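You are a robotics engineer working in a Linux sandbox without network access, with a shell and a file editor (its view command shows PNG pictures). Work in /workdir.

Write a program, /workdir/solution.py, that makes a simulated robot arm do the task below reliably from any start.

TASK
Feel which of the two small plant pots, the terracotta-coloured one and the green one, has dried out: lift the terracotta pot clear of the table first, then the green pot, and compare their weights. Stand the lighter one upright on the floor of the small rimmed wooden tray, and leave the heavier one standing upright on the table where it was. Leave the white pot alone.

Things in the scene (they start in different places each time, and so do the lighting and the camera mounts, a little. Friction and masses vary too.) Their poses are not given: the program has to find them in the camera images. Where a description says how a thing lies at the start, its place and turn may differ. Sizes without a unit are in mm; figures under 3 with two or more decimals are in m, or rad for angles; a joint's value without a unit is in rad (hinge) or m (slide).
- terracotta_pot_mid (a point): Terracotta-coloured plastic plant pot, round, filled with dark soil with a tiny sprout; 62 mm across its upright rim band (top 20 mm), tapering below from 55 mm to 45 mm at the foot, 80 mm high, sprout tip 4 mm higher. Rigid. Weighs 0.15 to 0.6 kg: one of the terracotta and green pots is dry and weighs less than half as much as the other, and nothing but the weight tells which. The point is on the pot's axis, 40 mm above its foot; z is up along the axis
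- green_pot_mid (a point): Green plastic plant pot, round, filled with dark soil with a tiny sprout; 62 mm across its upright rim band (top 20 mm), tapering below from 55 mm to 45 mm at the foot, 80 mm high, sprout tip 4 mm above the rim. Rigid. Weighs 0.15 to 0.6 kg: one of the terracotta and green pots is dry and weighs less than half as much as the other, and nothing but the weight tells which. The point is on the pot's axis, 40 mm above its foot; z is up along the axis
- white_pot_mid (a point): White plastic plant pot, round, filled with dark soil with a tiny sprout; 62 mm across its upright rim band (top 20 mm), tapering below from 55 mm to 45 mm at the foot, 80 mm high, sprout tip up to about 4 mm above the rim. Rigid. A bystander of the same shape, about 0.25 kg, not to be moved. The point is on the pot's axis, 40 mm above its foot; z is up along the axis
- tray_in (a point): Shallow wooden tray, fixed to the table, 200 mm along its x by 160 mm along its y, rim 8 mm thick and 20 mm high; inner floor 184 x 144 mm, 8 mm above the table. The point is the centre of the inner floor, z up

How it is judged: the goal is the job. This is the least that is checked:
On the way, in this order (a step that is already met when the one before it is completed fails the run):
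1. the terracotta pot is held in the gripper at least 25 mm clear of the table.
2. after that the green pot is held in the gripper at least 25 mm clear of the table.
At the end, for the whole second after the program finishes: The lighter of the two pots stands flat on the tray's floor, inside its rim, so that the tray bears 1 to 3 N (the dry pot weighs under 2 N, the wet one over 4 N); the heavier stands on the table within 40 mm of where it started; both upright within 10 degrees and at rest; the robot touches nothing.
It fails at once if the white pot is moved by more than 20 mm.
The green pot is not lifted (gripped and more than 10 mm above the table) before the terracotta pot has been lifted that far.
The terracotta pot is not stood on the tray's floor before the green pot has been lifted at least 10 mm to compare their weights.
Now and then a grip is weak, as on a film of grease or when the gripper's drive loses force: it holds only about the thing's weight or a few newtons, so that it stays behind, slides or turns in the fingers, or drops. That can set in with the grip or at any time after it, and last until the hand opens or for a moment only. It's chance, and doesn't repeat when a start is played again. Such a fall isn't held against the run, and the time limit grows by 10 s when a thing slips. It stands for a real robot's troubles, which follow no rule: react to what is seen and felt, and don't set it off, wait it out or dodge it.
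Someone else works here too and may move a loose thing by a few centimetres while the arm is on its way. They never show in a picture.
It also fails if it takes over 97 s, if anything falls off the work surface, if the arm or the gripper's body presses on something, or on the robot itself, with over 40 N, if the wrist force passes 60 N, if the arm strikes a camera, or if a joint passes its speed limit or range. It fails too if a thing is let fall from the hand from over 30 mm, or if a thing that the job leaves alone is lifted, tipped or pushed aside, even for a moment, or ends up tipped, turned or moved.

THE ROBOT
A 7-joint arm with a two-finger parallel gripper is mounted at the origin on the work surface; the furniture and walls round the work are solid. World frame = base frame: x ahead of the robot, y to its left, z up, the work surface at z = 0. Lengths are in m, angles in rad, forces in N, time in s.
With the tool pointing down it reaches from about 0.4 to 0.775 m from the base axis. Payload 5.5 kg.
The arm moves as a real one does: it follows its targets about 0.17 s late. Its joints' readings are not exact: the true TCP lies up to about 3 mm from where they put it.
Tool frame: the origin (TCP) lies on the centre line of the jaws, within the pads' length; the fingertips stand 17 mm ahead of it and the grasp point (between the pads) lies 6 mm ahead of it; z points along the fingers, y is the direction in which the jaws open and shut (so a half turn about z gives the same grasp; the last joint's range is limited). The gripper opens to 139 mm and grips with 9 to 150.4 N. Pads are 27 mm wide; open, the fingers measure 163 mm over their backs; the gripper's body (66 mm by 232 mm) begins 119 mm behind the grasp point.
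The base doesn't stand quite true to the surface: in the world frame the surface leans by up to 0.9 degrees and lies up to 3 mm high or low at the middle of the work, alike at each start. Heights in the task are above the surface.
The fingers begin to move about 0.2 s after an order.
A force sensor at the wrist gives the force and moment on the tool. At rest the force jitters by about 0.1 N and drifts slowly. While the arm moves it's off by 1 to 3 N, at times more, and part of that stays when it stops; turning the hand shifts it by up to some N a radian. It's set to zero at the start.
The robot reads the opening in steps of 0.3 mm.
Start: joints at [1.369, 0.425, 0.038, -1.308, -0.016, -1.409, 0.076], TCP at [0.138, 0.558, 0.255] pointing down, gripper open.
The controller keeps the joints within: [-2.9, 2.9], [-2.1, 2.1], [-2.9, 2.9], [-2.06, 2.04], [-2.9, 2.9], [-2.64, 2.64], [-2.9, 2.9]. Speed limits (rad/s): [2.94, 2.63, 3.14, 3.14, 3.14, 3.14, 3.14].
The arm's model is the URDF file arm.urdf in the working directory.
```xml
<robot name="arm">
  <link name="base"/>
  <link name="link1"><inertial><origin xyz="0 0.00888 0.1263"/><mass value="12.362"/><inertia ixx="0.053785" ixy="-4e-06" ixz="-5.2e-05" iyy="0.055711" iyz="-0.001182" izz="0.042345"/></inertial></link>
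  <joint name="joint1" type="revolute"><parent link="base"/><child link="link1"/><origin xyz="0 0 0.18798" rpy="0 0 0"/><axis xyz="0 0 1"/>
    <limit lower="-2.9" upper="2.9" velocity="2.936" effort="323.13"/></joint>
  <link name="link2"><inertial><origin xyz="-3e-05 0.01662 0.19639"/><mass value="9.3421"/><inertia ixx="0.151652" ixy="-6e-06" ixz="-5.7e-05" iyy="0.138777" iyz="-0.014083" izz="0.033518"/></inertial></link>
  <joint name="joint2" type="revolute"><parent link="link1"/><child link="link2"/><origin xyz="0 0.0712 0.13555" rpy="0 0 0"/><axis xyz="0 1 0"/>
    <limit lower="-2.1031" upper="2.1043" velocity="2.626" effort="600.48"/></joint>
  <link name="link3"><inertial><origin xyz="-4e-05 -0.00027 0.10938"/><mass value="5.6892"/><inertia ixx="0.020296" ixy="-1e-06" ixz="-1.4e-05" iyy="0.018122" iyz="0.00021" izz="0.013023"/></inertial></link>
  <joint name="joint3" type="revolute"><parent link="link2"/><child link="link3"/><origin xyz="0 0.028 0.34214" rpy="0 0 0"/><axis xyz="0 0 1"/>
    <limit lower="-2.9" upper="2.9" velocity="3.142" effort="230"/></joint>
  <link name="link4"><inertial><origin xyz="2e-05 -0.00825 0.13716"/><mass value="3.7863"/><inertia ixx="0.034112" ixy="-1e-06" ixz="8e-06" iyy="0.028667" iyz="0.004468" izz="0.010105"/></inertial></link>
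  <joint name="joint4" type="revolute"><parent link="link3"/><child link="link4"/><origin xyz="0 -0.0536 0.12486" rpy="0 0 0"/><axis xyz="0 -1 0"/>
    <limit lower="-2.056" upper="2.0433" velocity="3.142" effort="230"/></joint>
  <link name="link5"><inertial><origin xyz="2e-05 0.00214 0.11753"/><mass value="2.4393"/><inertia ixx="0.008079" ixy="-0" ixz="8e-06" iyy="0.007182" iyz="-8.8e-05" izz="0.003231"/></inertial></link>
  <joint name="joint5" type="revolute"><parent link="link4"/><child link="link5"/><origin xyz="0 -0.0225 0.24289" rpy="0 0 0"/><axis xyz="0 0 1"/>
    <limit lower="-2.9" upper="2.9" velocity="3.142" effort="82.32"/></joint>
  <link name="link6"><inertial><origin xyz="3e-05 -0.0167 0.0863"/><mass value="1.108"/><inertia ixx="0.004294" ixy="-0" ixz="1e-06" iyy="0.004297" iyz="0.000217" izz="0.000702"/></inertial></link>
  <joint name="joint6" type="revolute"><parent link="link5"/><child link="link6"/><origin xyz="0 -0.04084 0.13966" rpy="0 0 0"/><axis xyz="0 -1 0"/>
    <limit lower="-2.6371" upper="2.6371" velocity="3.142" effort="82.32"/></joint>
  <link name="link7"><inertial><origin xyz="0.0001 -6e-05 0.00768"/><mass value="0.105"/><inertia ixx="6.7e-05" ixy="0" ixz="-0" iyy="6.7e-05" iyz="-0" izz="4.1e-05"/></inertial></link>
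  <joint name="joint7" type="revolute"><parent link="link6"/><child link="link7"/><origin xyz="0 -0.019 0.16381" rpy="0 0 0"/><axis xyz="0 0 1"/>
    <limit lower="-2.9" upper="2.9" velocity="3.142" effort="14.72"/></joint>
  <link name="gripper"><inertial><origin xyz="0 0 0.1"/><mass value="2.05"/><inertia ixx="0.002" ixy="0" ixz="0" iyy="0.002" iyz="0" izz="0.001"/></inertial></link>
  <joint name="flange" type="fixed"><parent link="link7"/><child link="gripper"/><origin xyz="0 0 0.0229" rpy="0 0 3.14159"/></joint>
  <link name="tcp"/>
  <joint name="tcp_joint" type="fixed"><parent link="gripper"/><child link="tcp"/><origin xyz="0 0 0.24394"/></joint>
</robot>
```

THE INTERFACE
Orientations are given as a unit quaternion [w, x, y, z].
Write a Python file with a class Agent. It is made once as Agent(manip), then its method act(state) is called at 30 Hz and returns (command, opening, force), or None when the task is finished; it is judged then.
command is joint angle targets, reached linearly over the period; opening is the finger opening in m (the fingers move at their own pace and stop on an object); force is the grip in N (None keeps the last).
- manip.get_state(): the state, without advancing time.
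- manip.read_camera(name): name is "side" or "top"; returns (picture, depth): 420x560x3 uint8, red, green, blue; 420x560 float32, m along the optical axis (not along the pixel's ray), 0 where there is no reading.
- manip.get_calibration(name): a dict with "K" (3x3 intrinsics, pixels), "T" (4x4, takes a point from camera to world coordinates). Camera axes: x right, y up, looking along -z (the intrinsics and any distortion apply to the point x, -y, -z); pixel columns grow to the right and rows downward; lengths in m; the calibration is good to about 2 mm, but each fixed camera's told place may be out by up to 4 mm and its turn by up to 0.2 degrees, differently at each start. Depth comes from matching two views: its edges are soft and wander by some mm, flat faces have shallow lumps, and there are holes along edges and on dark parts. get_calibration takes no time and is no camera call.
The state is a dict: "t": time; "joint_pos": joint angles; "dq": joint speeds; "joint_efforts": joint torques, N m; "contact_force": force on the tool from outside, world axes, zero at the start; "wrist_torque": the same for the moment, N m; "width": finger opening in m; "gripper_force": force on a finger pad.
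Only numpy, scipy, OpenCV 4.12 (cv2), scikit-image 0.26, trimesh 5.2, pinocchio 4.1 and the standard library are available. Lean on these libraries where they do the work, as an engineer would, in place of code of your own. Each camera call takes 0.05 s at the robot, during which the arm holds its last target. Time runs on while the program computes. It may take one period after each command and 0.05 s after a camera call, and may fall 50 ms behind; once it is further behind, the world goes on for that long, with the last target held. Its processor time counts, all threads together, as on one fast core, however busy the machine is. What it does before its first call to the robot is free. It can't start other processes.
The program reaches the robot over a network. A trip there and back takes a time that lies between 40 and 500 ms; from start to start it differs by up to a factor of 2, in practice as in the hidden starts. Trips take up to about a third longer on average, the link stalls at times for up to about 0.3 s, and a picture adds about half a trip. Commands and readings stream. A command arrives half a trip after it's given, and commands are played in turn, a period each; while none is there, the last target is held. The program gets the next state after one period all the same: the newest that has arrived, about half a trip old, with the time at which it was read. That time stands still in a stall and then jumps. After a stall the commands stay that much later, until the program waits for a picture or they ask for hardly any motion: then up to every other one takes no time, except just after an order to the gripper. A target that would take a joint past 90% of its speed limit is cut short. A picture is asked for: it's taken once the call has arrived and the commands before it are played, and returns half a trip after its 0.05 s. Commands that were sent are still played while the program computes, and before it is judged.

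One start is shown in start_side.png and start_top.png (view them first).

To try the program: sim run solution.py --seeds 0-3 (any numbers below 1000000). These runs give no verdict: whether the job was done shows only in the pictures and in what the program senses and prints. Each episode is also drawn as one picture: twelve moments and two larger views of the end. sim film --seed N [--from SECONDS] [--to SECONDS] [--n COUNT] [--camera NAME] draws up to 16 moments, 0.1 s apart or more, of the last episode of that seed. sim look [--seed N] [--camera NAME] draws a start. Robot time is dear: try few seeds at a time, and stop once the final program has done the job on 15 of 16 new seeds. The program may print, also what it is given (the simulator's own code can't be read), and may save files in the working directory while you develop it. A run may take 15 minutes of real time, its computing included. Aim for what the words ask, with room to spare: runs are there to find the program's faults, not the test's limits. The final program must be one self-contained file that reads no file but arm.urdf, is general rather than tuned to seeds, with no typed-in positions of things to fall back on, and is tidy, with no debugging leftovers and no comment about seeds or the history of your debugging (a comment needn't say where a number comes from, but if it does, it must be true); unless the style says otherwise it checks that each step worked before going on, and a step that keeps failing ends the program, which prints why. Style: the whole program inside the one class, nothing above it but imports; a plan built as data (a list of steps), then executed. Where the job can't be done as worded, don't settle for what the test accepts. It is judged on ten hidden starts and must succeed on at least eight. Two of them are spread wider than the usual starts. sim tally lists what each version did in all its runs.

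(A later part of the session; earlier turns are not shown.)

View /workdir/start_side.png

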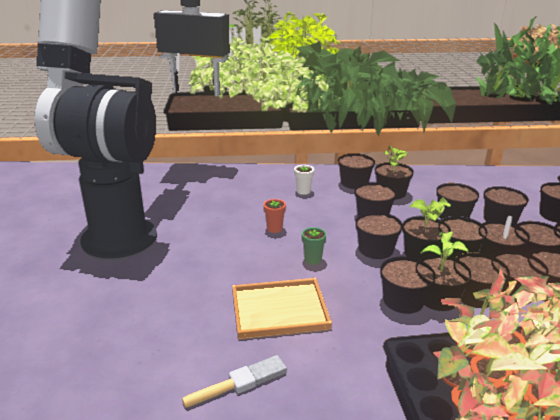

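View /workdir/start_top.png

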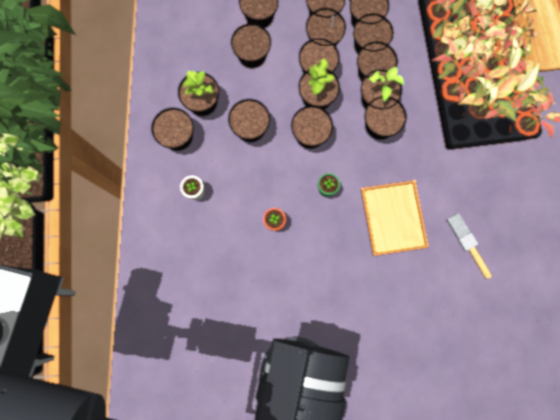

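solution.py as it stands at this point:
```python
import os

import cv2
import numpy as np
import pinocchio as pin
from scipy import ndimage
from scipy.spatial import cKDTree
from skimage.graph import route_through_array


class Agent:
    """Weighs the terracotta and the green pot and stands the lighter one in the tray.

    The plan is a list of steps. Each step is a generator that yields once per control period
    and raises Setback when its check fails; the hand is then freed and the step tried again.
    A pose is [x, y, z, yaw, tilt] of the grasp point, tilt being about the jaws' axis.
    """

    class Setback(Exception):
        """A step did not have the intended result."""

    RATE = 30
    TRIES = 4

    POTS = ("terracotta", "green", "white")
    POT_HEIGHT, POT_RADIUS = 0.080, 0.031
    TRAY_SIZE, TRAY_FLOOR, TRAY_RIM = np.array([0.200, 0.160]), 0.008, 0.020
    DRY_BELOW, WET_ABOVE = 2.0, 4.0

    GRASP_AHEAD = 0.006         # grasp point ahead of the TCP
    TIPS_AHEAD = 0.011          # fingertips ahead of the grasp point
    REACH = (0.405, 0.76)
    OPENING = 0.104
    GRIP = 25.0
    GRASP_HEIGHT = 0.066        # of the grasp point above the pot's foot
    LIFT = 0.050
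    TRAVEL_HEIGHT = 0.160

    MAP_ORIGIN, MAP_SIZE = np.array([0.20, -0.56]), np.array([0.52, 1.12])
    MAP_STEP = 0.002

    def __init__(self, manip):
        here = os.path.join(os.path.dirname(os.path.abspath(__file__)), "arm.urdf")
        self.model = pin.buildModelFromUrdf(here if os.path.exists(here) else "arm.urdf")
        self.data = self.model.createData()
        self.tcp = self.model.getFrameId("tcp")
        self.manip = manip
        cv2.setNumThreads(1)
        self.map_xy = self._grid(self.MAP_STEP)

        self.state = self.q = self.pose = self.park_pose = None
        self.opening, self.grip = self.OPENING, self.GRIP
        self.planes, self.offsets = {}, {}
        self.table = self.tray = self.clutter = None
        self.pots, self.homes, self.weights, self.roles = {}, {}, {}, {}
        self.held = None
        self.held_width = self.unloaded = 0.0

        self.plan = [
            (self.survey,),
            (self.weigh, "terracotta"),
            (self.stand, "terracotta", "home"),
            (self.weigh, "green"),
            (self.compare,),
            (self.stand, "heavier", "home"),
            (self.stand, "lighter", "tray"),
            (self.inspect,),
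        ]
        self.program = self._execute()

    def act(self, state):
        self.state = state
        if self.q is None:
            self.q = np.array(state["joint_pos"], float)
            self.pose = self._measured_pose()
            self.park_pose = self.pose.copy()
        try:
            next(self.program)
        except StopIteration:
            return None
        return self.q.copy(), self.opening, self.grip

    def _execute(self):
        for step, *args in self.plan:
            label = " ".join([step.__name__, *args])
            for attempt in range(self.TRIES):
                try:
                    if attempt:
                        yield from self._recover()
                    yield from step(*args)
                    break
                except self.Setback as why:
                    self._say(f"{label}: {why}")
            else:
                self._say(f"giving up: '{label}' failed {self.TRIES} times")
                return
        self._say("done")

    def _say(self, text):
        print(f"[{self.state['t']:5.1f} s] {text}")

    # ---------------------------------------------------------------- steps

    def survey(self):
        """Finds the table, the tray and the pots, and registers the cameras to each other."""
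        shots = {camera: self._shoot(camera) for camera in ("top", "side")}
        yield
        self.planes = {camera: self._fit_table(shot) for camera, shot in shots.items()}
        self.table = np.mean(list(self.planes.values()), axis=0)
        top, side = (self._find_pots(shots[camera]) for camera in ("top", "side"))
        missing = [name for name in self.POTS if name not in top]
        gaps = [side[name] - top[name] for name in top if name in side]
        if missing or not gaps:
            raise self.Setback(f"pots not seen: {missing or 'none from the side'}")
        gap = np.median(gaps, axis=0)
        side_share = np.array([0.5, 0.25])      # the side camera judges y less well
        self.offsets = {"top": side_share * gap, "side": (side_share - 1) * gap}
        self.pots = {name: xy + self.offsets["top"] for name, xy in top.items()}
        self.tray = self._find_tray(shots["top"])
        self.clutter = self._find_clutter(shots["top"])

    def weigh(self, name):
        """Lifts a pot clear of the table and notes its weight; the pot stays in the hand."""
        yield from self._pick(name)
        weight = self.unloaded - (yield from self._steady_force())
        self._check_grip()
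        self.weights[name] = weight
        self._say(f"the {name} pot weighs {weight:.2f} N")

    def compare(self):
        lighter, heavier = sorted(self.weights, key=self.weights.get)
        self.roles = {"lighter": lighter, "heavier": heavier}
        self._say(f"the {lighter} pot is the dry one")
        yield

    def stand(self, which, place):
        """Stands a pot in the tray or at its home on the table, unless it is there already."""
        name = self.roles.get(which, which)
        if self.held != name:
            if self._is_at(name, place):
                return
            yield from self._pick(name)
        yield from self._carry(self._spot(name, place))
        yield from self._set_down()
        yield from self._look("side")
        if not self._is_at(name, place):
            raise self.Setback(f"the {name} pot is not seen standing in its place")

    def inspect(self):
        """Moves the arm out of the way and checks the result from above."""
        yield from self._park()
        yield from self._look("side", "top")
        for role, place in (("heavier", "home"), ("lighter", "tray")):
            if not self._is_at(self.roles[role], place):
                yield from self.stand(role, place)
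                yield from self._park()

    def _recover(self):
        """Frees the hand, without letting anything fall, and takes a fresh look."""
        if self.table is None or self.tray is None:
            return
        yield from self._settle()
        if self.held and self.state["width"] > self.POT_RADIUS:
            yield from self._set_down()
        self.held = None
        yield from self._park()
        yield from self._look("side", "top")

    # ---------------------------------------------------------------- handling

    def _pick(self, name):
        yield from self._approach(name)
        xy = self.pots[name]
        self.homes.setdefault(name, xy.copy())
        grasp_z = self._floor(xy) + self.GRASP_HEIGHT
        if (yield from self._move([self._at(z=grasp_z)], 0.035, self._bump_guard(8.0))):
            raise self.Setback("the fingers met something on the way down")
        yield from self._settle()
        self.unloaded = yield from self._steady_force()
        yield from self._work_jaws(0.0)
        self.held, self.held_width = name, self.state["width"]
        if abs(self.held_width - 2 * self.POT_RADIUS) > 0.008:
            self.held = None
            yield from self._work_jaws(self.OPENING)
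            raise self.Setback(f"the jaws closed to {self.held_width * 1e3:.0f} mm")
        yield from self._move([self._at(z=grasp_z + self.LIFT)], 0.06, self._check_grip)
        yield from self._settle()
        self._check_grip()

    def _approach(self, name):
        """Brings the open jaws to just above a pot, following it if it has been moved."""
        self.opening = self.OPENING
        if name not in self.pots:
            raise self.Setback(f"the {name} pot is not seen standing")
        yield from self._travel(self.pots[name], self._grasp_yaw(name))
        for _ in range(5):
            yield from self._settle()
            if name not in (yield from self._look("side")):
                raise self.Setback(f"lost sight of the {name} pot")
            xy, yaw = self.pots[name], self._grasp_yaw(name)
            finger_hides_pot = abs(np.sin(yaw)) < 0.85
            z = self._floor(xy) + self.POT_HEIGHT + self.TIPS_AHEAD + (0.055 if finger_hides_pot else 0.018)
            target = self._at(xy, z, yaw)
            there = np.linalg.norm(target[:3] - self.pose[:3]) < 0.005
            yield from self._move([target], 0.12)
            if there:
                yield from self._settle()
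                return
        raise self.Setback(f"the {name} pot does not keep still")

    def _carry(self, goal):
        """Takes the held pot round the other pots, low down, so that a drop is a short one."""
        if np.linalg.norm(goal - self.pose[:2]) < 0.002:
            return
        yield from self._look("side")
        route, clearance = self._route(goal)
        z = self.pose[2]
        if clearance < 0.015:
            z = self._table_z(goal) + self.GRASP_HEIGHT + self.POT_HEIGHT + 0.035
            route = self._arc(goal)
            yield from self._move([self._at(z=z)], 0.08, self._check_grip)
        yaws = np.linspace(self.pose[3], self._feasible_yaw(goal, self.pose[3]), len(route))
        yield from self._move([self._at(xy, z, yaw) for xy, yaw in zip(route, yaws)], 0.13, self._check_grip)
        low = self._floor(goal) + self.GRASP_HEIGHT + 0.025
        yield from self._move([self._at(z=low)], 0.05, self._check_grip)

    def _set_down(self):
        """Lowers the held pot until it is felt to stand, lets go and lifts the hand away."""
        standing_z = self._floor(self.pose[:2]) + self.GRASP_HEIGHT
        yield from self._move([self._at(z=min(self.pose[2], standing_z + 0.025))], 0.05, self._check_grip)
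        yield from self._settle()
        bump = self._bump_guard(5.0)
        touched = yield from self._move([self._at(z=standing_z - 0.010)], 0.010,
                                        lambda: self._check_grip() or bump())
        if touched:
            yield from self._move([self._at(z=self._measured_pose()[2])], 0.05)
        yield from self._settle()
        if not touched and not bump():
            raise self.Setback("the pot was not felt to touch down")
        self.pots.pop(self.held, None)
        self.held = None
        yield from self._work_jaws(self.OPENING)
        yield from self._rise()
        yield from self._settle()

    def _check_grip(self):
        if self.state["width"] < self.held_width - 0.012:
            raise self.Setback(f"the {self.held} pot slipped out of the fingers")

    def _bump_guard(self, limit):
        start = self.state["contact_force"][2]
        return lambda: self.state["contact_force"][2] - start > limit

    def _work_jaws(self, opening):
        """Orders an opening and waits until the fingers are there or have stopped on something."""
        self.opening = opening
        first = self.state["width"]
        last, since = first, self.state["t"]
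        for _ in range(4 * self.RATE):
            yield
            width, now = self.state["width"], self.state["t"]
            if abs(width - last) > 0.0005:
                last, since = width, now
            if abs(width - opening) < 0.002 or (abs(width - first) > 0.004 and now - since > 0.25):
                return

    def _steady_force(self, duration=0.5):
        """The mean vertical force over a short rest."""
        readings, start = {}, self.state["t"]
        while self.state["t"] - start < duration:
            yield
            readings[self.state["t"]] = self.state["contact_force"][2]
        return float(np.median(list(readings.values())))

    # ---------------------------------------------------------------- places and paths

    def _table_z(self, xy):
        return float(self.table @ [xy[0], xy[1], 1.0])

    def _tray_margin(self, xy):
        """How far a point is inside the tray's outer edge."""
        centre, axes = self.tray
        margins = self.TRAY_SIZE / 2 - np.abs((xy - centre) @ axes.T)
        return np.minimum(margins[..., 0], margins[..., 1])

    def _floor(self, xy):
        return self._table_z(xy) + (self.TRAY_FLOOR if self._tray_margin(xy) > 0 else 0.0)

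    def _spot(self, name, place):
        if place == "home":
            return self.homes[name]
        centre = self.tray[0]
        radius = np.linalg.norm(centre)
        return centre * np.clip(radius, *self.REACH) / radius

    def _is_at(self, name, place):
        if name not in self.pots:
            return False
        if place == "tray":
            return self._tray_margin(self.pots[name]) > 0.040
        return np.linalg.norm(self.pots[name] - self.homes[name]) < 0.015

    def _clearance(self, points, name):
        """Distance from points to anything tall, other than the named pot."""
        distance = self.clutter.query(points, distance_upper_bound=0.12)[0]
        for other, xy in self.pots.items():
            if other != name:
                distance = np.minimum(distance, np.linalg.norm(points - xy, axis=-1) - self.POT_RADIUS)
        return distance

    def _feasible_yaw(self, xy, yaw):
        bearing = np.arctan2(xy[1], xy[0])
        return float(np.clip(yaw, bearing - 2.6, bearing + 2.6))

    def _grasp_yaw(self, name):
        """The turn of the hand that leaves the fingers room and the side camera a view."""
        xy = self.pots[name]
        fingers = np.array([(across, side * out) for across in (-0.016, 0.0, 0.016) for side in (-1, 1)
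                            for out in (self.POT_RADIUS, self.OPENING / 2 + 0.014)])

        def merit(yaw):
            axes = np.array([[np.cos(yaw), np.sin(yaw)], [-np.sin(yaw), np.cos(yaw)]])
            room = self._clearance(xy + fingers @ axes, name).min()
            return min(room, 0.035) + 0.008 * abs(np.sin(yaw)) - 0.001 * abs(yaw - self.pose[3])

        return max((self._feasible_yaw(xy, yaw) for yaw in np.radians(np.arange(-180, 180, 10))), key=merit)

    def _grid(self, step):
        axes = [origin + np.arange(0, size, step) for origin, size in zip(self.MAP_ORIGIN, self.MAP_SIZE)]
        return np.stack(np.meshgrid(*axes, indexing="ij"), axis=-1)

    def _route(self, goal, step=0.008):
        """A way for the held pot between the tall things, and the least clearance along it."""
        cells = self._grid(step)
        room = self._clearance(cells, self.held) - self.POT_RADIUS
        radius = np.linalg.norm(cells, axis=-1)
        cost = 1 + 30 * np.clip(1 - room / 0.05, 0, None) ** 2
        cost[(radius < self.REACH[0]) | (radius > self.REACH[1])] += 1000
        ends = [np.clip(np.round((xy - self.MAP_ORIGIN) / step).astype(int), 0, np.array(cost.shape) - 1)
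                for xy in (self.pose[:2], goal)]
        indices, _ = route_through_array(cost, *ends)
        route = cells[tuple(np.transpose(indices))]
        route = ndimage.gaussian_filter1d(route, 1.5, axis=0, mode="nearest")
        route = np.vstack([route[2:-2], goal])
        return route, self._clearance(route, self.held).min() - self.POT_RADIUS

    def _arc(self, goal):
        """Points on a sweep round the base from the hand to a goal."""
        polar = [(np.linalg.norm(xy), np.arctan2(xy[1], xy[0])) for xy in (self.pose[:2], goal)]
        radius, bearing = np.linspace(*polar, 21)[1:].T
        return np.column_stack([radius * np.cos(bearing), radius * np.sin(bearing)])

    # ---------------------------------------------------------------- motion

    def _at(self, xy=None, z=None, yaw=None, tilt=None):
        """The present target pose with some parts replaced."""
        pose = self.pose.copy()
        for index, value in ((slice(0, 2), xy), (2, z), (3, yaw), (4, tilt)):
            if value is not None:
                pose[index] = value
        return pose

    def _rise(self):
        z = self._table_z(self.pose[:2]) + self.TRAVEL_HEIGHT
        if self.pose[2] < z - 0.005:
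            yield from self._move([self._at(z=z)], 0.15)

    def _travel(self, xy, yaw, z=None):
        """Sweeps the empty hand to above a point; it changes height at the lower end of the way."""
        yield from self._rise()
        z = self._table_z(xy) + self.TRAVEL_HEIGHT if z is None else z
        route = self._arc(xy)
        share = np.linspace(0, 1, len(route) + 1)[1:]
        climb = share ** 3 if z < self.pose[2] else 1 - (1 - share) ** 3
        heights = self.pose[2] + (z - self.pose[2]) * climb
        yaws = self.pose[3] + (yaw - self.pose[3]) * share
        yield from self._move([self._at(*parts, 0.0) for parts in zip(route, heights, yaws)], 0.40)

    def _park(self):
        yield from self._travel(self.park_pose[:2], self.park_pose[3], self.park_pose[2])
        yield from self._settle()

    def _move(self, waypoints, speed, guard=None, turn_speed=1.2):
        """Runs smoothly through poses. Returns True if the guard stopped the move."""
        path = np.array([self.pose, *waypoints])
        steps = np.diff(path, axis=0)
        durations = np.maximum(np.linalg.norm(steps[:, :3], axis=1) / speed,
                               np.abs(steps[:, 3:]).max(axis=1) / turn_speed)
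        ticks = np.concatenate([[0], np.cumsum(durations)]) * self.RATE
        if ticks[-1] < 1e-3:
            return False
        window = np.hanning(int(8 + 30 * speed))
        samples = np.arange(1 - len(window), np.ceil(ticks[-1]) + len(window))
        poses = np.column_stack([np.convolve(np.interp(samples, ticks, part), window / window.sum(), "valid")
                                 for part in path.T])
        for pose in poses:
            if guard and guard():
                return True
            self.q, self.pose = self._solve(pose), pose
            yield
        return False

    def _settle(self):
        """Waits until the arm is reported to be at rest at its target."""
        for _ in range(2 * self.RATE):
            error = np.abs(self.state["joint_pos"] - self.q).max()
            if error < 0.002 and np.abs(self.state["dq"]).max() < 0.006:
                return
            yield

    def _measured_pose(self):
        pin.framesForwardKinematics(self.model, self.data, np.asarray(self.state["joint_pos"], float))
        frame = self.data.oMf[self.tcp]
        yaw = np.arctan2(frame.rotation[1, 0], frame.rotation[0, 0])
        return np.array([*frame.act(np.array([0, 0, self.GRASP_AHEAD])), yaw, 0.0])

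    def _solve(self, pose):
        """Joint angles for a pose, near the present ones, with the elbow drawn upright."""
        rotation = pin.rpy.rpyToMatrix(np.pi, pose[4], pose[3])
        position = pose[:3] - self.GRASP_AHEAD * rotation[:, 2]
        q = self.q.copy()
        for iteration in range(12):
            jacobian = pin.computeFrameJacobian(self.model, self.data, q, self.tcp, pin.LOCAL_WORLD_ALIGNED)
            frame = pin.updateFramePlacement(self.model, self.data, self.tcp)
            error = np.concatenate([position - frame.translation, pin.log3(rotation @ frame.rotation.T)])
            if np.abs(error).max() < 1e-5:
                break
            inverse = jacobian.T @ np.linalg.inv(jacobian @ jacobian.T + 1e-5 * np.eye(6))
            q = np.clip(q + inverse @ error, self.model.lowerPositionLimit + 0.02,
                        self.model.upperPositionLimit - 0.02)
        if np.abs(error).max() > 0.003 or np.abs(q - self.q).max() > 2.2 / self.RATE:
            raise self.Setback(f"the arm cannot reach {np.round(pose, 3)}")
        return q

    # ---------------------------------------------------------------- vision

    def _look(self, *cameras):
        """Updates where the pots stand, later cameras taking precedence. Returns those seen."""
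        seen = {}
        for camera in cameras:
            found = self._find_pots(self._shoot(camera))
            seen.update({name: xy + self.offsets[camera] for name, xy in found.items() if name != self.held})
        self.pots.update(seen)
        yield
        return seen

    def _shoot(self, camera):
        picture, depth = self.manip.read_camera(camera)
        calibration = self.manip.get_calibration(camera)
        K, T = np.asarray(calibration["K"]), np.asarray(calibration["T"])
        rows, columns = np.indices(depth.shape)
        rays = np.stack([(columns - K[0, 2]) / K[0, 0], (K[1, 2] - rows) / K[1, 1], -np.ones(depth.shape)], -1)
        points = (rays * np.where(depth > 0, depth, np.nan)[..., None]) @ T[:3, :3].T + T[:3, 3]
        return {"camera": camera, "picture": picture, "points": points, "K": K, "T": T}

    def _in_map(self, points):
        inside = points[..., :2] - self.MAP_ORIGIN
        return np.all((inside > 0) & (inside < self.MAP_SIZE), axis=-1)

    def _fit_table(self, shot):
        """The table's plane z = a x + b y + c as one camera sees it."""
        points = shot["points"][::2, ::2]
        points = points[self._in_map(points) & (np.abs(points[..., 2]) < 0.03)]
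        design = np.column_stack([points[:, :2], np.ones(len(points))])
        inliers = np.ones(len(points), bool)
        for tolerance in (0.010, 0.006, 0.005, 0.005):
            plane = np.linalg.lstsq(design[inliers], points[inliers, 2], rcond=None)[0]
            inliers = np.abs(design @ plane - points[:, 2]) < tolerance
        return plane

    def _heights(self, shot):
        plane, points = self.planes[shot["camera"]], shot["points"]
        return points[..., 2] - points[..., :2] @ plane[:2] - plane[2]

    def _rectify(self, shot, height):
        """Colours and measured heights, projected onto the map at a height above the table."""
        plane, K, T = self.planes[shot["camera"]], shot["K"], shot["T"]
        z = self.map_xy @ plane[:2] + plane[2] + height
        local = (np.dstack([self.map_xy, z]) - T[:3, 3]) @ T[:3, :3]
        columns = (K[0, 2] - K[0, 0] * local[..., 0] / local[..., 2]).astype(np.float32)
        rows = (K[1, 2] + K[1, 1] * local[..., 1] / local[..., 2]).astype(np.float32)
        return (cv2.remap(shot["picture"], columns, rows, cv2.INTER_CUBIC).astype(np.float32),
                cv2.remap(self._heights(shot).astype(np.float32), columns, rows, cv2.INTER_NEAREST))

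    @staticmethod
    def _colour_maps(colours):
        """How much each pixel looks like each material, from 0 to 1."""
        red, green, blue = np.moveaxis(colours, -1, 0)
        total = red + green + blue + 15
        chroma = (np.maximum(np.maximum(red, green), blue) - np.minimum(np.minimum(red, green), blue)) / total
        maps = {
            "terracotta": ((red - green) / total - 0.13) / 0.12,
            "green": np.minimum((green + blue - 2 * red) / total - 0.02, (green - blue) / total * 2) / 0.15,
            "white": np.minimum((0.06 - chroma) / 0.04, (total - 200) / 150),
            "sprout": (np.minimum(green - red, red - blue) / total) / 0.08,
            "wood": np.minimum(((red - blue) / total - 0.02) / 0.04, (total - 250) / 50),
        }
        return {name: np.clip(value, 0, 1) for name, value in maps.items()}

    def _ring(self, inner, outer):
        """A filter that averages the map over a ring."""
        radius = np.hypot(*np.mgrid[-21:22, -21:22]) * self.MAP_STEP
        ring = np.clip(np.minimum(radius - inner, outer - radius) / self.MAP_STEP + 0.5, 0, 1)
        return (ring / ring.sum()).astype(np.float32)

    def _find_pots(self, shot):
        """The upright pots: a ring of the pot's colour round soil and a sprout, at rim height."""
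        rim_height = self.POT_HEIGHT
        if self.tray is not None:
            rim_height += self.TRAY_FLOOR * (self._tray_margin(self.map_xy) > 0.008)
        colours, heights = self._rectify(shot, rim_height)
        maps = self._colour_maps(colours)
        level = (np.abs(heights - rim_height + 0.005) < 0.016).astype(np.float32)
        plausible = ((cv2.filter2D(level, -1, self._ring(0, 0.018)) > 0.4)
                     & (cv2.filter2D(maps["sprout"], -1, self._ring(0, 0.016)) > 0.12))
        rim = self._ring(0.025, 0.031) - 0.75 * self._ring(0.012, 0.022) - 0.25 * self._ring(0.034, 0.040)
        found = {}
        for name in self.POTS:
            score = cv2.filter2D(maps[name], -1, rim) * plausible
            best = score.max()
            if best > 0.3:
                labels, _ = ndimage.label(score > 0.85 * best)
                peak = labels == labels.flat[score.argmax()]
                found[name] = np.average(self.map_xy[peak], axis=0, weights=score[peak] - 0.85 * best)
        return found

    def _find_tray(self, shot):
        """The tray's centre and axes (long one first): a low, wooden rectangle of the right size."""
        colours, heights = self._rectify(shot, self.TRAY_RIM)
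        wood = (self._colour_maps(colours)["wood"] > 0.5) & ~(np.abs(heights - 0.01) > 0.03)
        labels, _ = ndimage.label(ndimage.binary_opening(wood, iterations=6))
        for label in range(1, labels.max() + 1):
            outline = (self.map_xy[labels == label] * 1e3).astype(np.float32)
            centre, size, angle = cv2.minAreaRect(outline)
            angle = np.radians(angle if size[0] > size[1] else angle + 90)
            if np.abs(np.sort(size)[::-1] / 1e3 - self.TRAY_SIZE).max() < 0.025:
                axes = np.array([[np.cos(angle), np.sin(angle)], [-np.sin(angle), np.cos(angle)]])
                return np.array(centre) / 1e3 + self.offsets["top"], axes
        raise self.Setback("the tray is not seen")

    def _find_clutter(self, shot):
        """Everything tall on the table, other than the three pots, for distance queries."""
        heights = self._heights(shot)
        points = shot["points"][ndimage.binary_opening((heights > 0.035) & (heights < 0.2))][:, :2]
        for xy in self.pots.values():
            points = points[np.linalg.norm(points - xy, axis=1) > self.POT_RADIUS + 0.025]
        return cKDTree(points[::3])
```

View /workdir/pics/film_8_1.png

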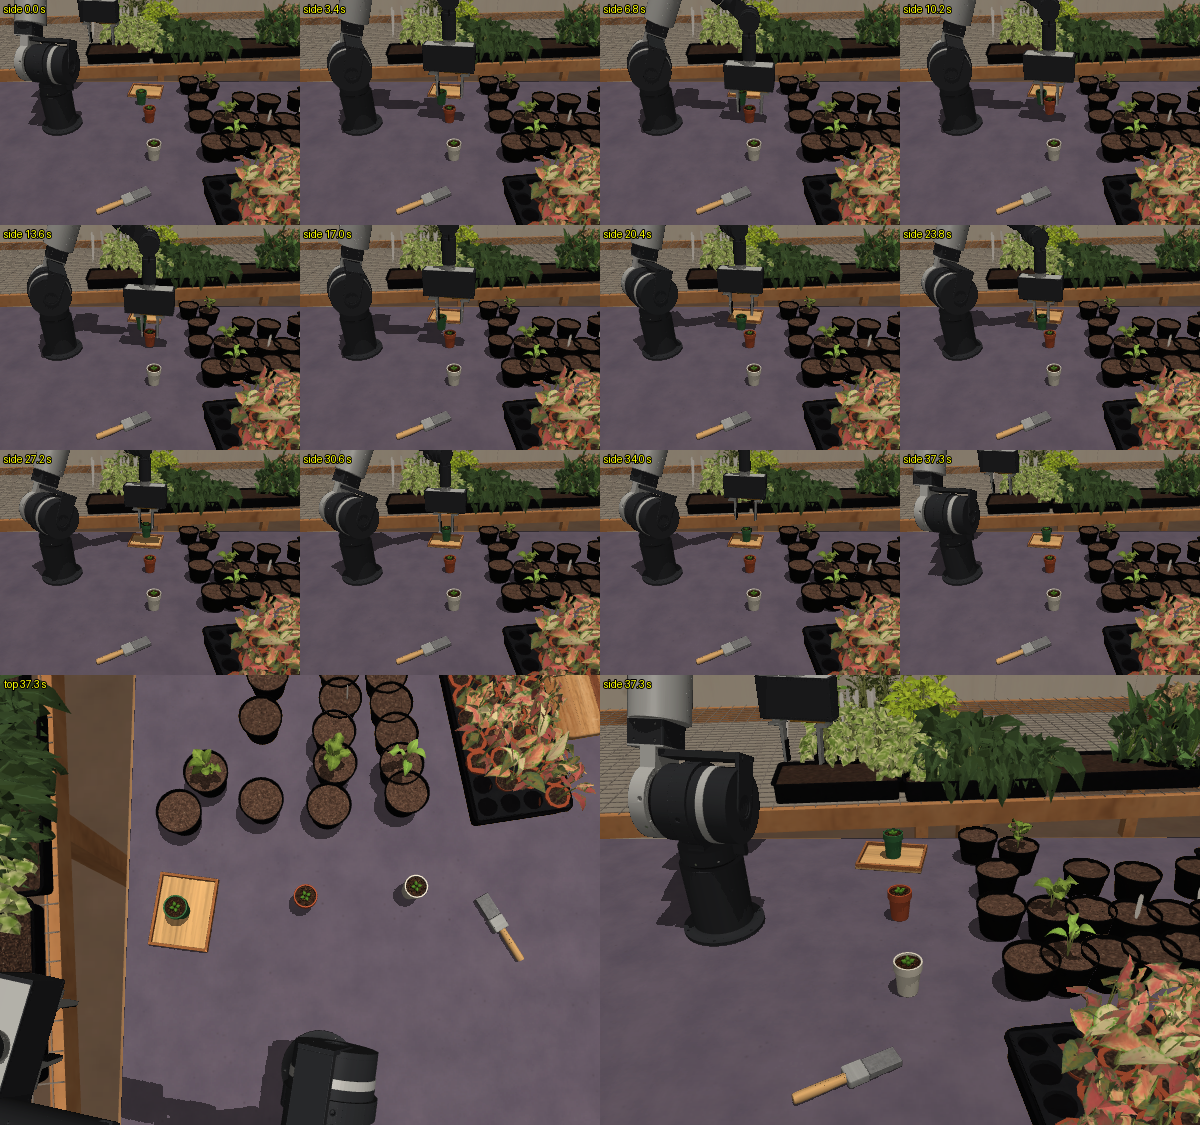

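```bash
cd /workdir; python - <<'E'
s=open('solution.py').read()
def rep(a,b,new):
    global s
    i=s.index(a);j=s.index(b,i);s=s[:i]+new+s[j:]
rep('    def _recover','    # ------','''    def _recover(self):
        """Frees the hand, without letting anything fall, and takes a fresh look."""
        if self.clutter is None:
            return
        yield from self._settle()
        if self.held and not self._dropped():
            yield from self._carry(self._nearest_footing(), self._dropped)
            yield from self._set_down()
        else:
            yield from self._let_go()
        if any(name not in self.pots for name in self.POTS):
            yield from self._park()
            yield from self._look("side", "top")

''')
s=s.replace('''        yield from self._carry(self._spot(name, place))
        yield from self._set_down()
        yield from self._look("side")
''','''        yield from self._carry(self._spot(name, place), self._check_grip)
        yield from self._set_down()
''')
s=s.replace('''        yield from self._work_jaws(0.0)
''','''        self.grip = self.GRIP
        yield from self._work_jaws(0.0)
''')
s=s.replace('''            self.held = None
            yield from self._work_jaws(self.OPENING)
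            raise self.Setback(f"the jaws closed to {self.held_width * 1e3:.0f} mm")
''','''            self.held = None
            raise self.Setback(f"the jaws closed to {self.held_width * 1e3:.0f} mm")
''')
rep('    def _carry','    def _bump_guard','''    def _carry(self, goal, guard):
        """Takes the held pot round the other pots, low down, so that a drop is a short one."""
        if np.linalg.norm(goal - self.pose[:2]) < 0.002:
            return
        yield from self._look("side")
        route, clearance = self._route(goal)
        z = self._floor(self.pose[:2]) + self.GRASP_HEIGHT + self.LIFT
        if clearance < 0.015:
            route, z = self._arc(goal), z + self.POT_HEIGHT - 0.02
        yaws = np.linspace(self.pose[3], self._feasible_yaw(goal, self.pose[3]), len(route))
        yield from self._move([self._at(z=z)], 0.06, guard)
        yield from self._move([self._at(xy, z, yaw) for xy, yaw in zip(route, yaws)], 0.13, guard)

    def _set_down(self):
        """Lowers the held pot until it is felt to stand, and lets go.

        The pot may have slid down in the fingers, so the whole last stretch is felt for. The arm
        is stiff and its readings late; with the light grip the fingers slide before the force grows.
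        """
        standing_z = self._floor(self.pose[:2]) + self.GRASP_HEIGHT
        self.grip = self.LIGHT_GRIP
        yield from self._move([self._at(z=min(self.pose[2], standing_z + 0.027))], 0.05, self._dropped)
        yield from self._settle()
        borne = self.unloaded + 2.0

        def down():
            return self._dropped() or self.state["contact_force"][2] > borne

        for height, speed in ((0.003, 0.014), (-0.010, 0.003)):
            if (yield from self._move([self._at(z=min(self.pose[2], standing_z + height))], speed, down)):
                break
        else:
            raise self.Setback(f"the {self.held} pot was not felt to touch down")
        yield from self._move([self._at(z=self._measured_pose()[2] + 0.0003)], 0.05)
        yield from self._let_go()

    def _let_go(self):
        """Opens the hand, lifts it away and looks where the pots now stand."""
        self.pots.pop(self.held, None)
        self.held = None
        yield from self._work_jaws(self.OPENING)
        yield from self._rise()
        yield from self._settle()
        yield from self._look("side")

    def _dropped(self):
        return self.state["width"] < self.held_width - 0.012

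    def _check_grip(self):
        if self._dropped():
            raise self.Setback(f"the {self.held} pot slipped out of the fingers")
        if self.state["gripper_force"] < 0.25 * self.GRIP:
            raise self.Setback(f"the grip on the {self.held} pot is weak")

''')
s=s.replace('''    def _is_at''','''    def _nearest_footing(self):
        """The nearest point where the held pot can stand, clear of the tray's rim and the rest."""
        cells = np.vstack([self.pose[:2], self._grid(0.01).reshape(-1, 2)])
        cells = cells[(np.abs(self._tray_margin(cells) - 0.004) > 0.038)
                      & (self._clearance(cells, self.held) > self.POT_RADIUS + 0.015)
                      & (np.linalg.norm(cells, axis=1) > self.REACH[0] - 0.005)]
        return cells[np.linalg.norm(cells - self.pose[:2], axis=1).argmin()]

    def _is_at''')
s=s.replace("    GRIP = 25.0\n","    GRIP, LIGHT_GRIP = 25.0, 11.0\n").replace("LIFT = 0.050","LIFT = 0.054")
open('solution.py','w').write(s)
E
(cat solution.py; echo VERB=0; cat dev/wrap.txt) > try.py; sim run try.py --seeds 0,2-6 || sim run try.py --seeds 2-7
```

```text
seed 0: ran (54.58 s, 0.11 s of it while the program computed)
  peaks (forces smoothed over 0.04 s; joint_speed as a share of its limit): {'wrist_N': 23.15, 'joint_speed': 0.25}
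  printed:
    [ 10.0 s] the terracotta pot weighs 1.98 N
    [ 25.8 s] the green pot weighs 4.77 N
    [ 25.8 s] the terracotta pot is the dry one
    [ 53.2 s] done
    log 560_115
seed 2: ran (39.69 s, 0.19 s of it while the program computed)
  peaks (forces smoothed over 0.04 s; joint_speed as a share of its limit): {'wrist_N': 24.01, 'joint_speed': 0.25}
  printed:
    [  9.9 s] the terracotta pot weighs 5.11 N
    [ 18.6 s]   look z=0.109 {'t': [0, 0], 'g': [0, 0], 'w': [-3, -8]}
    [ 24.2 s] the green pot weighs 1.59 N
    [ 24.2 s] the green pot is the dry one
    [ 24.4 s]   look z=0.120 {'w': [5, 8]}
    [ 38.3 s] done
    log 526_162
seed 3: ran (54.09 s, 0.11 s of it while the program computed)
  peaks (forces smoothed over 0.04 s; joint_speed as a share of its limit): {'wrist_N': 24.78, 'joint_speed': 0.25}
  printed:
    [ 10.5 s] the terracotta pot weighs 1.94 N
    [ 26.0 s] the green pot weighs 4.89 N
    [ 26.0 s] the terracotta pot is the dry one
    [ 52.7 s] done
    log 453_-28
seed 4: ran (42.28 s, 0.15 s of it while the program computed)
  peaks (forces smoothed over 0.04 s; joint_speed as a share of its limit): {'wrist_N': 14.86, 'joint_speed': 0.26}
  printed:
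    [ 10.4 s] the terracotta pot weighs 4.87 N
    [ 26.0 s] the green pot weighs 1.87 N
    [ 26.0 s] the green pot is the dry one
    [ 37.0 s] stand lighter tray: the green pot is not seen standing in its place
    [ 39.7 s] stand lighter tray: the green pot is not seen standing
    [ 40.4 s] stand lighter tray: the green pot is not seen standing
    [ 40.9 s] stand lighter tray: the green pot is not seen standing
    [ 40.9 s] giving up: 'stand lighter tray' failed 4 times
    log 514_14
seed 5: ran (58.66 s, 0.1 s of it while the program computed)
  peaks (forces smoothed over 0.04 s; joint_speed as a share of its limit): {'wrist_N': 18.4, 'joint_speed': 0.29}
  printed:
    [ 10.8 s] the terracotta pot weighs 1.97 N
    [ 26.7 s] the green pot weighs 5.35 N
    [ 26.7 s] the terracotta pot is the dry one
    [ 57.3 s] done
    log 420_-172
seed 6: ran (40.11 s)
  peaks (forces smoothed over 0.04 s; joint_speed as a share of its limit): {'wrist_N': 14.63, 'joint_speed': 0.28}
  printed:
    [ 10.9 s] the terracotta pot weighs 4.80 N
    [ 26.8 s] the green pot weighs 2.07 N
    [ 26.8 s] the green pot is the dry one
    [ 38.7 s] done
    log 459_-91
seed 0 drawn, picture: /workdir/pics/film_14_0.png
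seed 2 drawn, picture: /workdir/pics/film_14_2.png
seed 3 drawn, picture: /workdir/pics/film_14_3.png
seed 4 drawn, picture: /workdir/pics/film_14_4.png
seed 5 drawn, picture: /workdir/pics/film_14_5.png
seed 6 drawn, picture: /workdir/pics/film_14_6.png
6 run
```

View /workdir/pics/film_14_4.png

```bash
cd /workdir; cat > dev/sc.py <<'E'
import sys,pickle,glob,numpy as np,cv2
sys.path.insert(0,'/workdir')
from solution import Agent
a=Agent(None);tiles=[]
for i in sys.argv[1:]:
    L,S,I=pickle.load(open('dev/log_%s.pk'%i,'rb'));a.planes=I['planes'];a.tray=I['tray']
    for t,sh,pose in S:
        sh['points']=sh['points'].astype('f8')
        rh=a.POT_HEIGHT+a.TRAY_FLOOR*(a._tray_margin(a.map_xy)>0.008)
        col,h=a._rectify(sh,rh);maps=a._colour_maps(col)
        lv=cv2.filter2D((np.abs(h-rh+.005)<.016).astype('f'),-1,a._ring(0,.018));sp=cv2.filter2D(maps['sprout'],-1,a._ring(0,.016))
        rim=a._ring(0.025, 0.031) - 0.75 * a._ring(0.012, 0.022) - 0.25 * a._ring(0.034, 0.040)
        o=''
        for n in a.POTS:
            sc=cv2.filter2D(maps[n],-1,rim)*(sp>.03)*(lv>.05);k=np.unravel_index(sc.argmax(),sc.shape)
            o+=' | %s %.2f lv %.2f sp %.2f %s'%(n[0],sc[k],lv[k],sp[k],np.round(a.map_xy[k]*1e3).astype(int))
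        print(i,'%.1f'%t,sh['camera'][0],o);tiles.append(np.clip(col,0,255).astype('u1'))
tiles=tiles[-12:]
while len(tiles)%3:tiles.append(tiles[0]*0)
cv2.imwrite('dev/z.png',np.vstack([np.hstack(tiles[i:i+3]) for i in range(0,len(tiles),3)])[...,::-1])
E
python dev/sc.py 526_162 420_-172 514_14
```

View /workdir/dev/z.png

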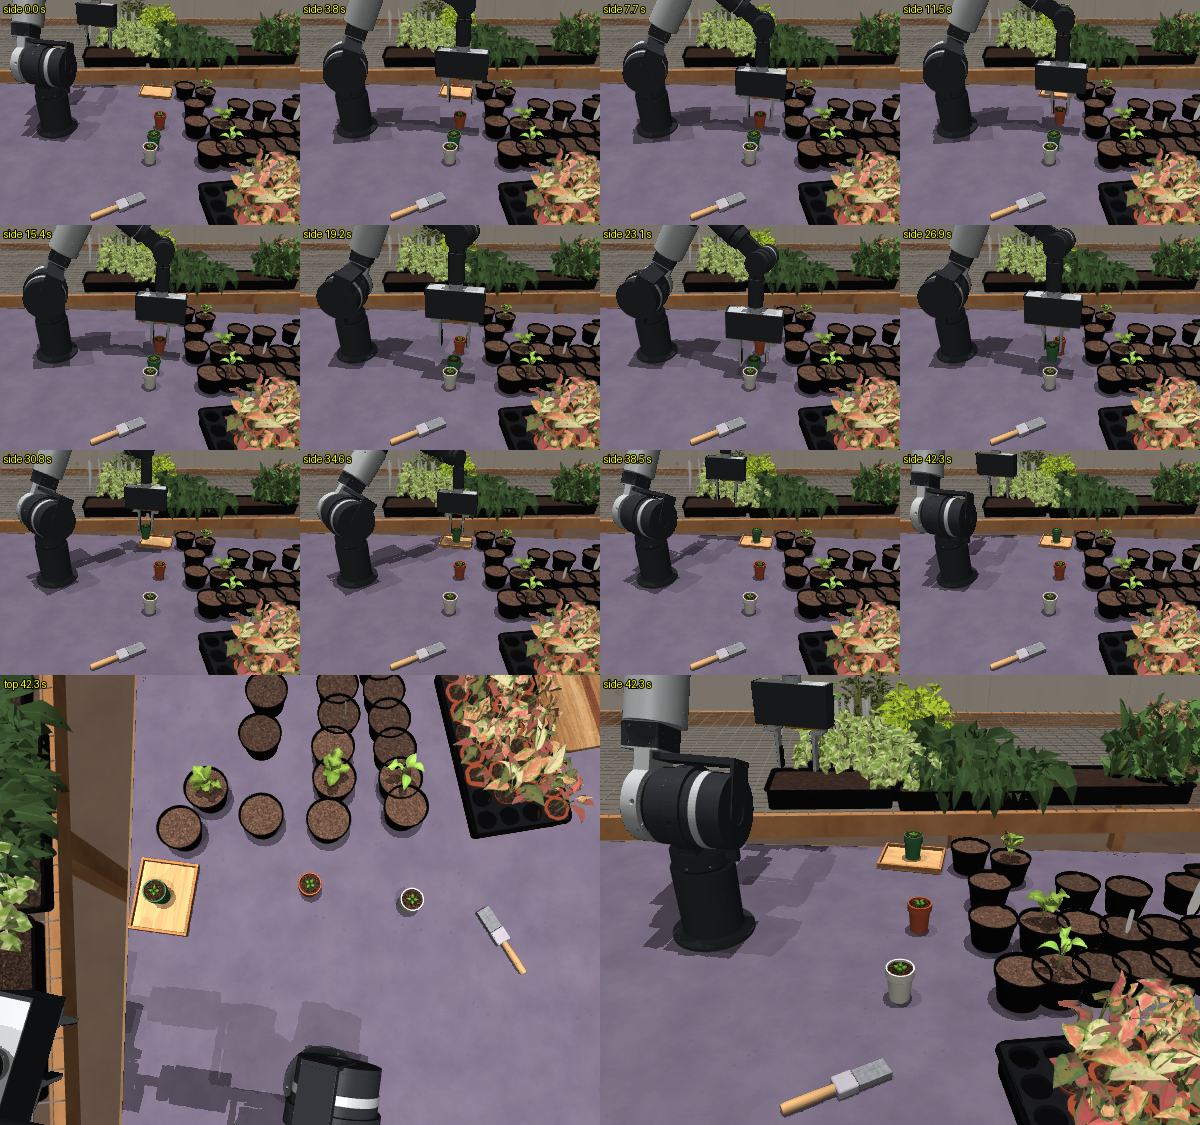

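```text
526_162 0.0 t  | t 0.71 lv 1.00 sp 0.61 [526 162] | g 0.66 lv 0.98 sp 0.65 [528  14] | w 0.83 lv 1.00 sp 0.62 [522 320]
526_162 0.0 s  | t 0.67 lv 1.00 sp 0.61 [526 160] | g 0.83 lv 1.00 sp 0.63 [526  12] | w 0.79 lv 0.64 sp 0.74 [520 318]
526_162 2.9 s  | t 0.67 lv 0.99 sp 0.61 [526 160] | g 0.80 lv 1.00 sp 0.67 [526  12] | w 0.79 lv 0.95 sp 0.73 [520 318]
526_162 4.2 s  | t 0.67 lv 1.00 sp 0.61 [526 160] | g 0.80 lv 1.00 sp 0.67 [526  12] | w 0.79 lv 0.73 sp 0.73 [518 318]
526_162 15.2 s  | t 0.70 lv 1.00 sp 0.63 [528 160] | g 0.80 lv 0.99 sp 0.67 [526  12] | w 0.79 lv 0.87 sp 0.73 [520 318]
526_162 16.9 s  | t 0.69 lv 1.00 sp 0.63 [528 160] | g 0.83 lv 1.00 sp 0.63 [526  12] | w 0.79 lv 0.83 sp 0.73 [518 318]
526_162 18.4 s  | t 0.69 lv 1.00 sp 0.63 [528 160] | g 0.83 lv 1.00 sp 0.63 [526  12] | w 0.48 lv 0.15 sp 0.43 [518 318]
526_162 24.2 s  | t 0.45 lv 0.17 sp 0.66 [528 162] | g 0.14 lv 0.34 sp 0.05 [552 164] | w 0.71 lv 0.83 sp 0.73 [520 318]
526_162 33.8 s  | t 0.02 lv 0.98 sp 0.41 [ 512 -312] | g 0.81 lv 0.99 sp 0.63 [ 500 -316] | w 0.11 lv 0.99 sp 0.62 [ 500 -308]
526_162 38.0 s  | t 0.70 lv 1.00 sp 0.63 [528 160] | g 0.81 lv 1.00 sp 0.63 [ 500 -316] | w 0.79 lv 0.93 sp 0.73 [518 318]
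526_162 38.0 t  | t 0.71 lv 1.00 sp 0.62 [530 162] | g 0.31 lv 0.99 sp 0.61 [ 500 -314] | w 0.83 lv 1.00 sp 0.62 [522 320]
420_-172 0.0 t  | t 0.66 lv 1.00 sp 0.60 [ 420 -170] | g 0.52 lv 1.00 sp 0.60 [468  56] | w 0.90 lv 1.00 sp 0.62 [ 448 -262]
420_-172 0.0 s  | t 0.66 lv 0.98 sp 0.66 [ 420 -178] | g 0.79 lv 0.97 sp 0.59 [466  46] | w 0.92 lv 1.00 sp 0.62 [ 448 -268]
420_-172 3.6 s  | t 0.70 lv 1.00 sp 0.67 [ 420 -178] | g 0.56 lv 0.33 sp 0.33 [466  48] | w 0.88 lv 1.00 sp 0.65 [ 448 -266]
420_-172 5.0 s  | t 0.69 lv 1.00 sp 0.66 [ 420 -178] | g 0.27 lv 0.19 sp 0.29 [466  46] | w 0.90 lv 1.00 sp 0.65 [ 448 -266]
420_-172 17.7 s  | t 0.70 lv 1.00 sp 0.67 [ 420 -178] | g 0.57 lv 0.14 sp 0.32 [466  48] | w 0.88 lv 1.00 sp 0.62 [ 448 -268]
420_-172 19.6 s  | t 0.65 lv 1.00 sp 0.66 [ 420 -178] | g 0.83 lv 0.82 sp 0.61 [466  46] | w 0.92 lv 1.00 sp 0.66 [ 448 -266]
420_-172 20.9 s  | t 0.65 lv 1.00 sp 0.66 [ 420 -178] | g 0.80 lv 0.99 sp 0.62 [466  46] | w 0.92 lv 1.00 sp 0.66 [ 448 -266]
420_-172 33.7 s  | t 0.65 lv 1.00 sp 0.66 [ 420 -178] | g 0.83 lv 1.00 sp 0.61 [466  46] | w 0.92 lv 1.00 sp 0.66 [ 448 -266]
420_-172 35.7 s  | t 0.70 lv 1.00 sp 0.68 [ 420 -178] | g 0.57 lv 0.26 sp 0.32 [466  46] | w 0.88 lv 1.00 sp 0.62 [ 448 -268]
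420_-172 37.0 s  | t 0.70 lv 1.00 sp 0.66 [ 420 -178] | g 0.28 lv 0.14 sp 0.31 [466  46] | w 0.90 lv 1.00 sp 0.66 [ 448 -266]
420_-172 42.3 s  | t 0.12 lv 0.63 sp 0.12 [ 446 -242] | g 0.39 lv 0.12 sp 0.36 [466  46] | w 0.89 lv 1.00 sp 0.65 [ 448 -266]
420_-172 54.5 s  | t 0.57 lv 0.97 sp 0.70 [380 276] | g 0.80 lv 1.00 sp 0.61 [466  46] | w 0.91 lv 0.99 sp 0.66 [ 448 -266]
420_-172 56.9 s  | t 0.57 lv 0.98 sp 0.75 [380 278] | g 0.80 lv 1.00 sp 0.61 [466  46] | w 0.91 lv 1.00 sp 0.66 [ 448 -266]
420_-172 56.9 t  | t 0.41 lv 1.00 sp 0.60 [382 286] | g 0.52 lv 0.98 sp 0.60 [468  56] | w 0.90 lv 1.00 sp 0.62 [ 448 -262]
514_14 0.0 t  | t 0.70 lv 1.00 sp 0.64 [512  18] | g 0.68 lv 0.98 sp 0.63 [ 480 -152] | w 0.91 lv 1.00 sp 0.65 [ 462 -246]
514_14 0.0 s  | t 0.80 lv 0.98 sp 0.59 [516  10] | g 0.82 lv 0.99 sp 0.65 [ 484 -160] | w 0.88 lv 1.00 sp 0.64 [ 466 -252]
514_14 3.2 s  | t 0.67 lv 0.99 sp 0.55 [516  10] | g 0.83 lv 1.00 sp 0.66 [ 484 -160] | w 0.88 lv 0.98 sp 0.64 [ 466 -252]
514_14 4.8 s  | t 0.68 lv 1.00 sp 0.54 [516   8] | g 0.83 lv 1.00 sp 0.66 [ 484 -160] | w 0.88 lv 1.00 sp 0.64 [ 466 -252]
514_14 17.3 s  | t 0.70 lv 1.00 sp 0.54 [514  10] | g 0.83 lv 1.00 sp 0.66 [ 484 -160] | w 0.88 lv 0.99 sp 0.64 [ 466 -252]
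514_14 19.0 s  | t 0.81 lv 0.99 sp 0.62 [514  10] | g 0.66 lv 1.00 sp 0.62 [ 484 -162] | w 0.88 lv 1.00 sp 0.65 [ 466 -252]
514_14 20.4 s  | t 0.79 lv 0.98 sp 0.63 [514  10] | g 0.69 lv 1.00 sp 0.62 [ 484 -162] | w 0.87 lv 1.00 sp 0.65 [ 466 -252]
514_14 26.1 s  | t 0.60 lv 0.50 sp 0.55 [514  10] | g 0.10 lv 0.51 sp 0.10 [ 462 -226] | w 0.87 lv 0.98 sp 0.65 [ 466 -252]
514_14 36.8 s  | t 0.82 lv 0.99 sp 0.60 [514  10] | g 0.15 lv 0.99 sp 0.52 [504 406] | w 0.89 lv 1.00 sp 0.63 [ 466 -252]
514_14 37.0 s  | t 0.82 lv 1.00 sp 0.60 [514  10] | g 0.15 lv 0.97 sp 0.52 [504 406] | w 0.89 lv 1.00 sp 0.63 [ 466 -252]
514_14 39.4 s  | t 0.82 lv 1.00 sp 0.58 [514  10] | g 0.21 lv 0.99 sp 0.63 [504 410] | w 0.89 lv 1.00 sp 0.63 [ 466 -252]
514_14 39.4 t  | t 0.70 lv 0.98 sp 0.66 [512  18] | g 0.26 lv 1.00 sp 0.62 [504 418] | w 0.91 lv 0.99 sp 0.65 [ 462 -246]
514_14 39.8 s  | t 0.82 lv 0.98 sp 0.58 [514  10] | g 0.21 lv 0.99 sp 0.63 [504 410] | w 0.89 lv 0.99 sp 0.63 [ 466 -252]
514_14 40.0 s  | t 0.82 lv 0.99 sp 0.58 [514  10] | g 0.21 lv 0.89 sp 0.63 [504 410] | w 0.89 lv 1.00 sp 0.63 [ 466 -252]
514_14 40.0 t  | t 0.69 lv 0.98 sp 0.65 [512  18] | g 0.26 lv 1.00 sp 0.62 [504 418] | w 0.91 lv 0.99 sp 0.65 [ 462 -246]
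514_14 40.4 s  | t 0.82 lv 0.99 sp 0.58 [514  10] | g 0.21 lv 0.93 sp 0.63 [504 410] | w 0.89 lv 1.00 sp 0.62 [ 466 -252]
514_14 40.6 s  | t 0.82 lv 1.00 sp 0.58 [514  10] | g 0.21 lv 0.97 sp 0.56 [504 408] | w 0.89 lv 1.00 sp 0.63 [ 466 -252]
514_14 40.6 t  | t 0.69 lv 1.00 sp 0.65 [512  18] | g 0.26 lv 1.00 sp 0.62 [504 418] | w 0.91 lv 0.98 sp 0.65 [ 462 -246]
```

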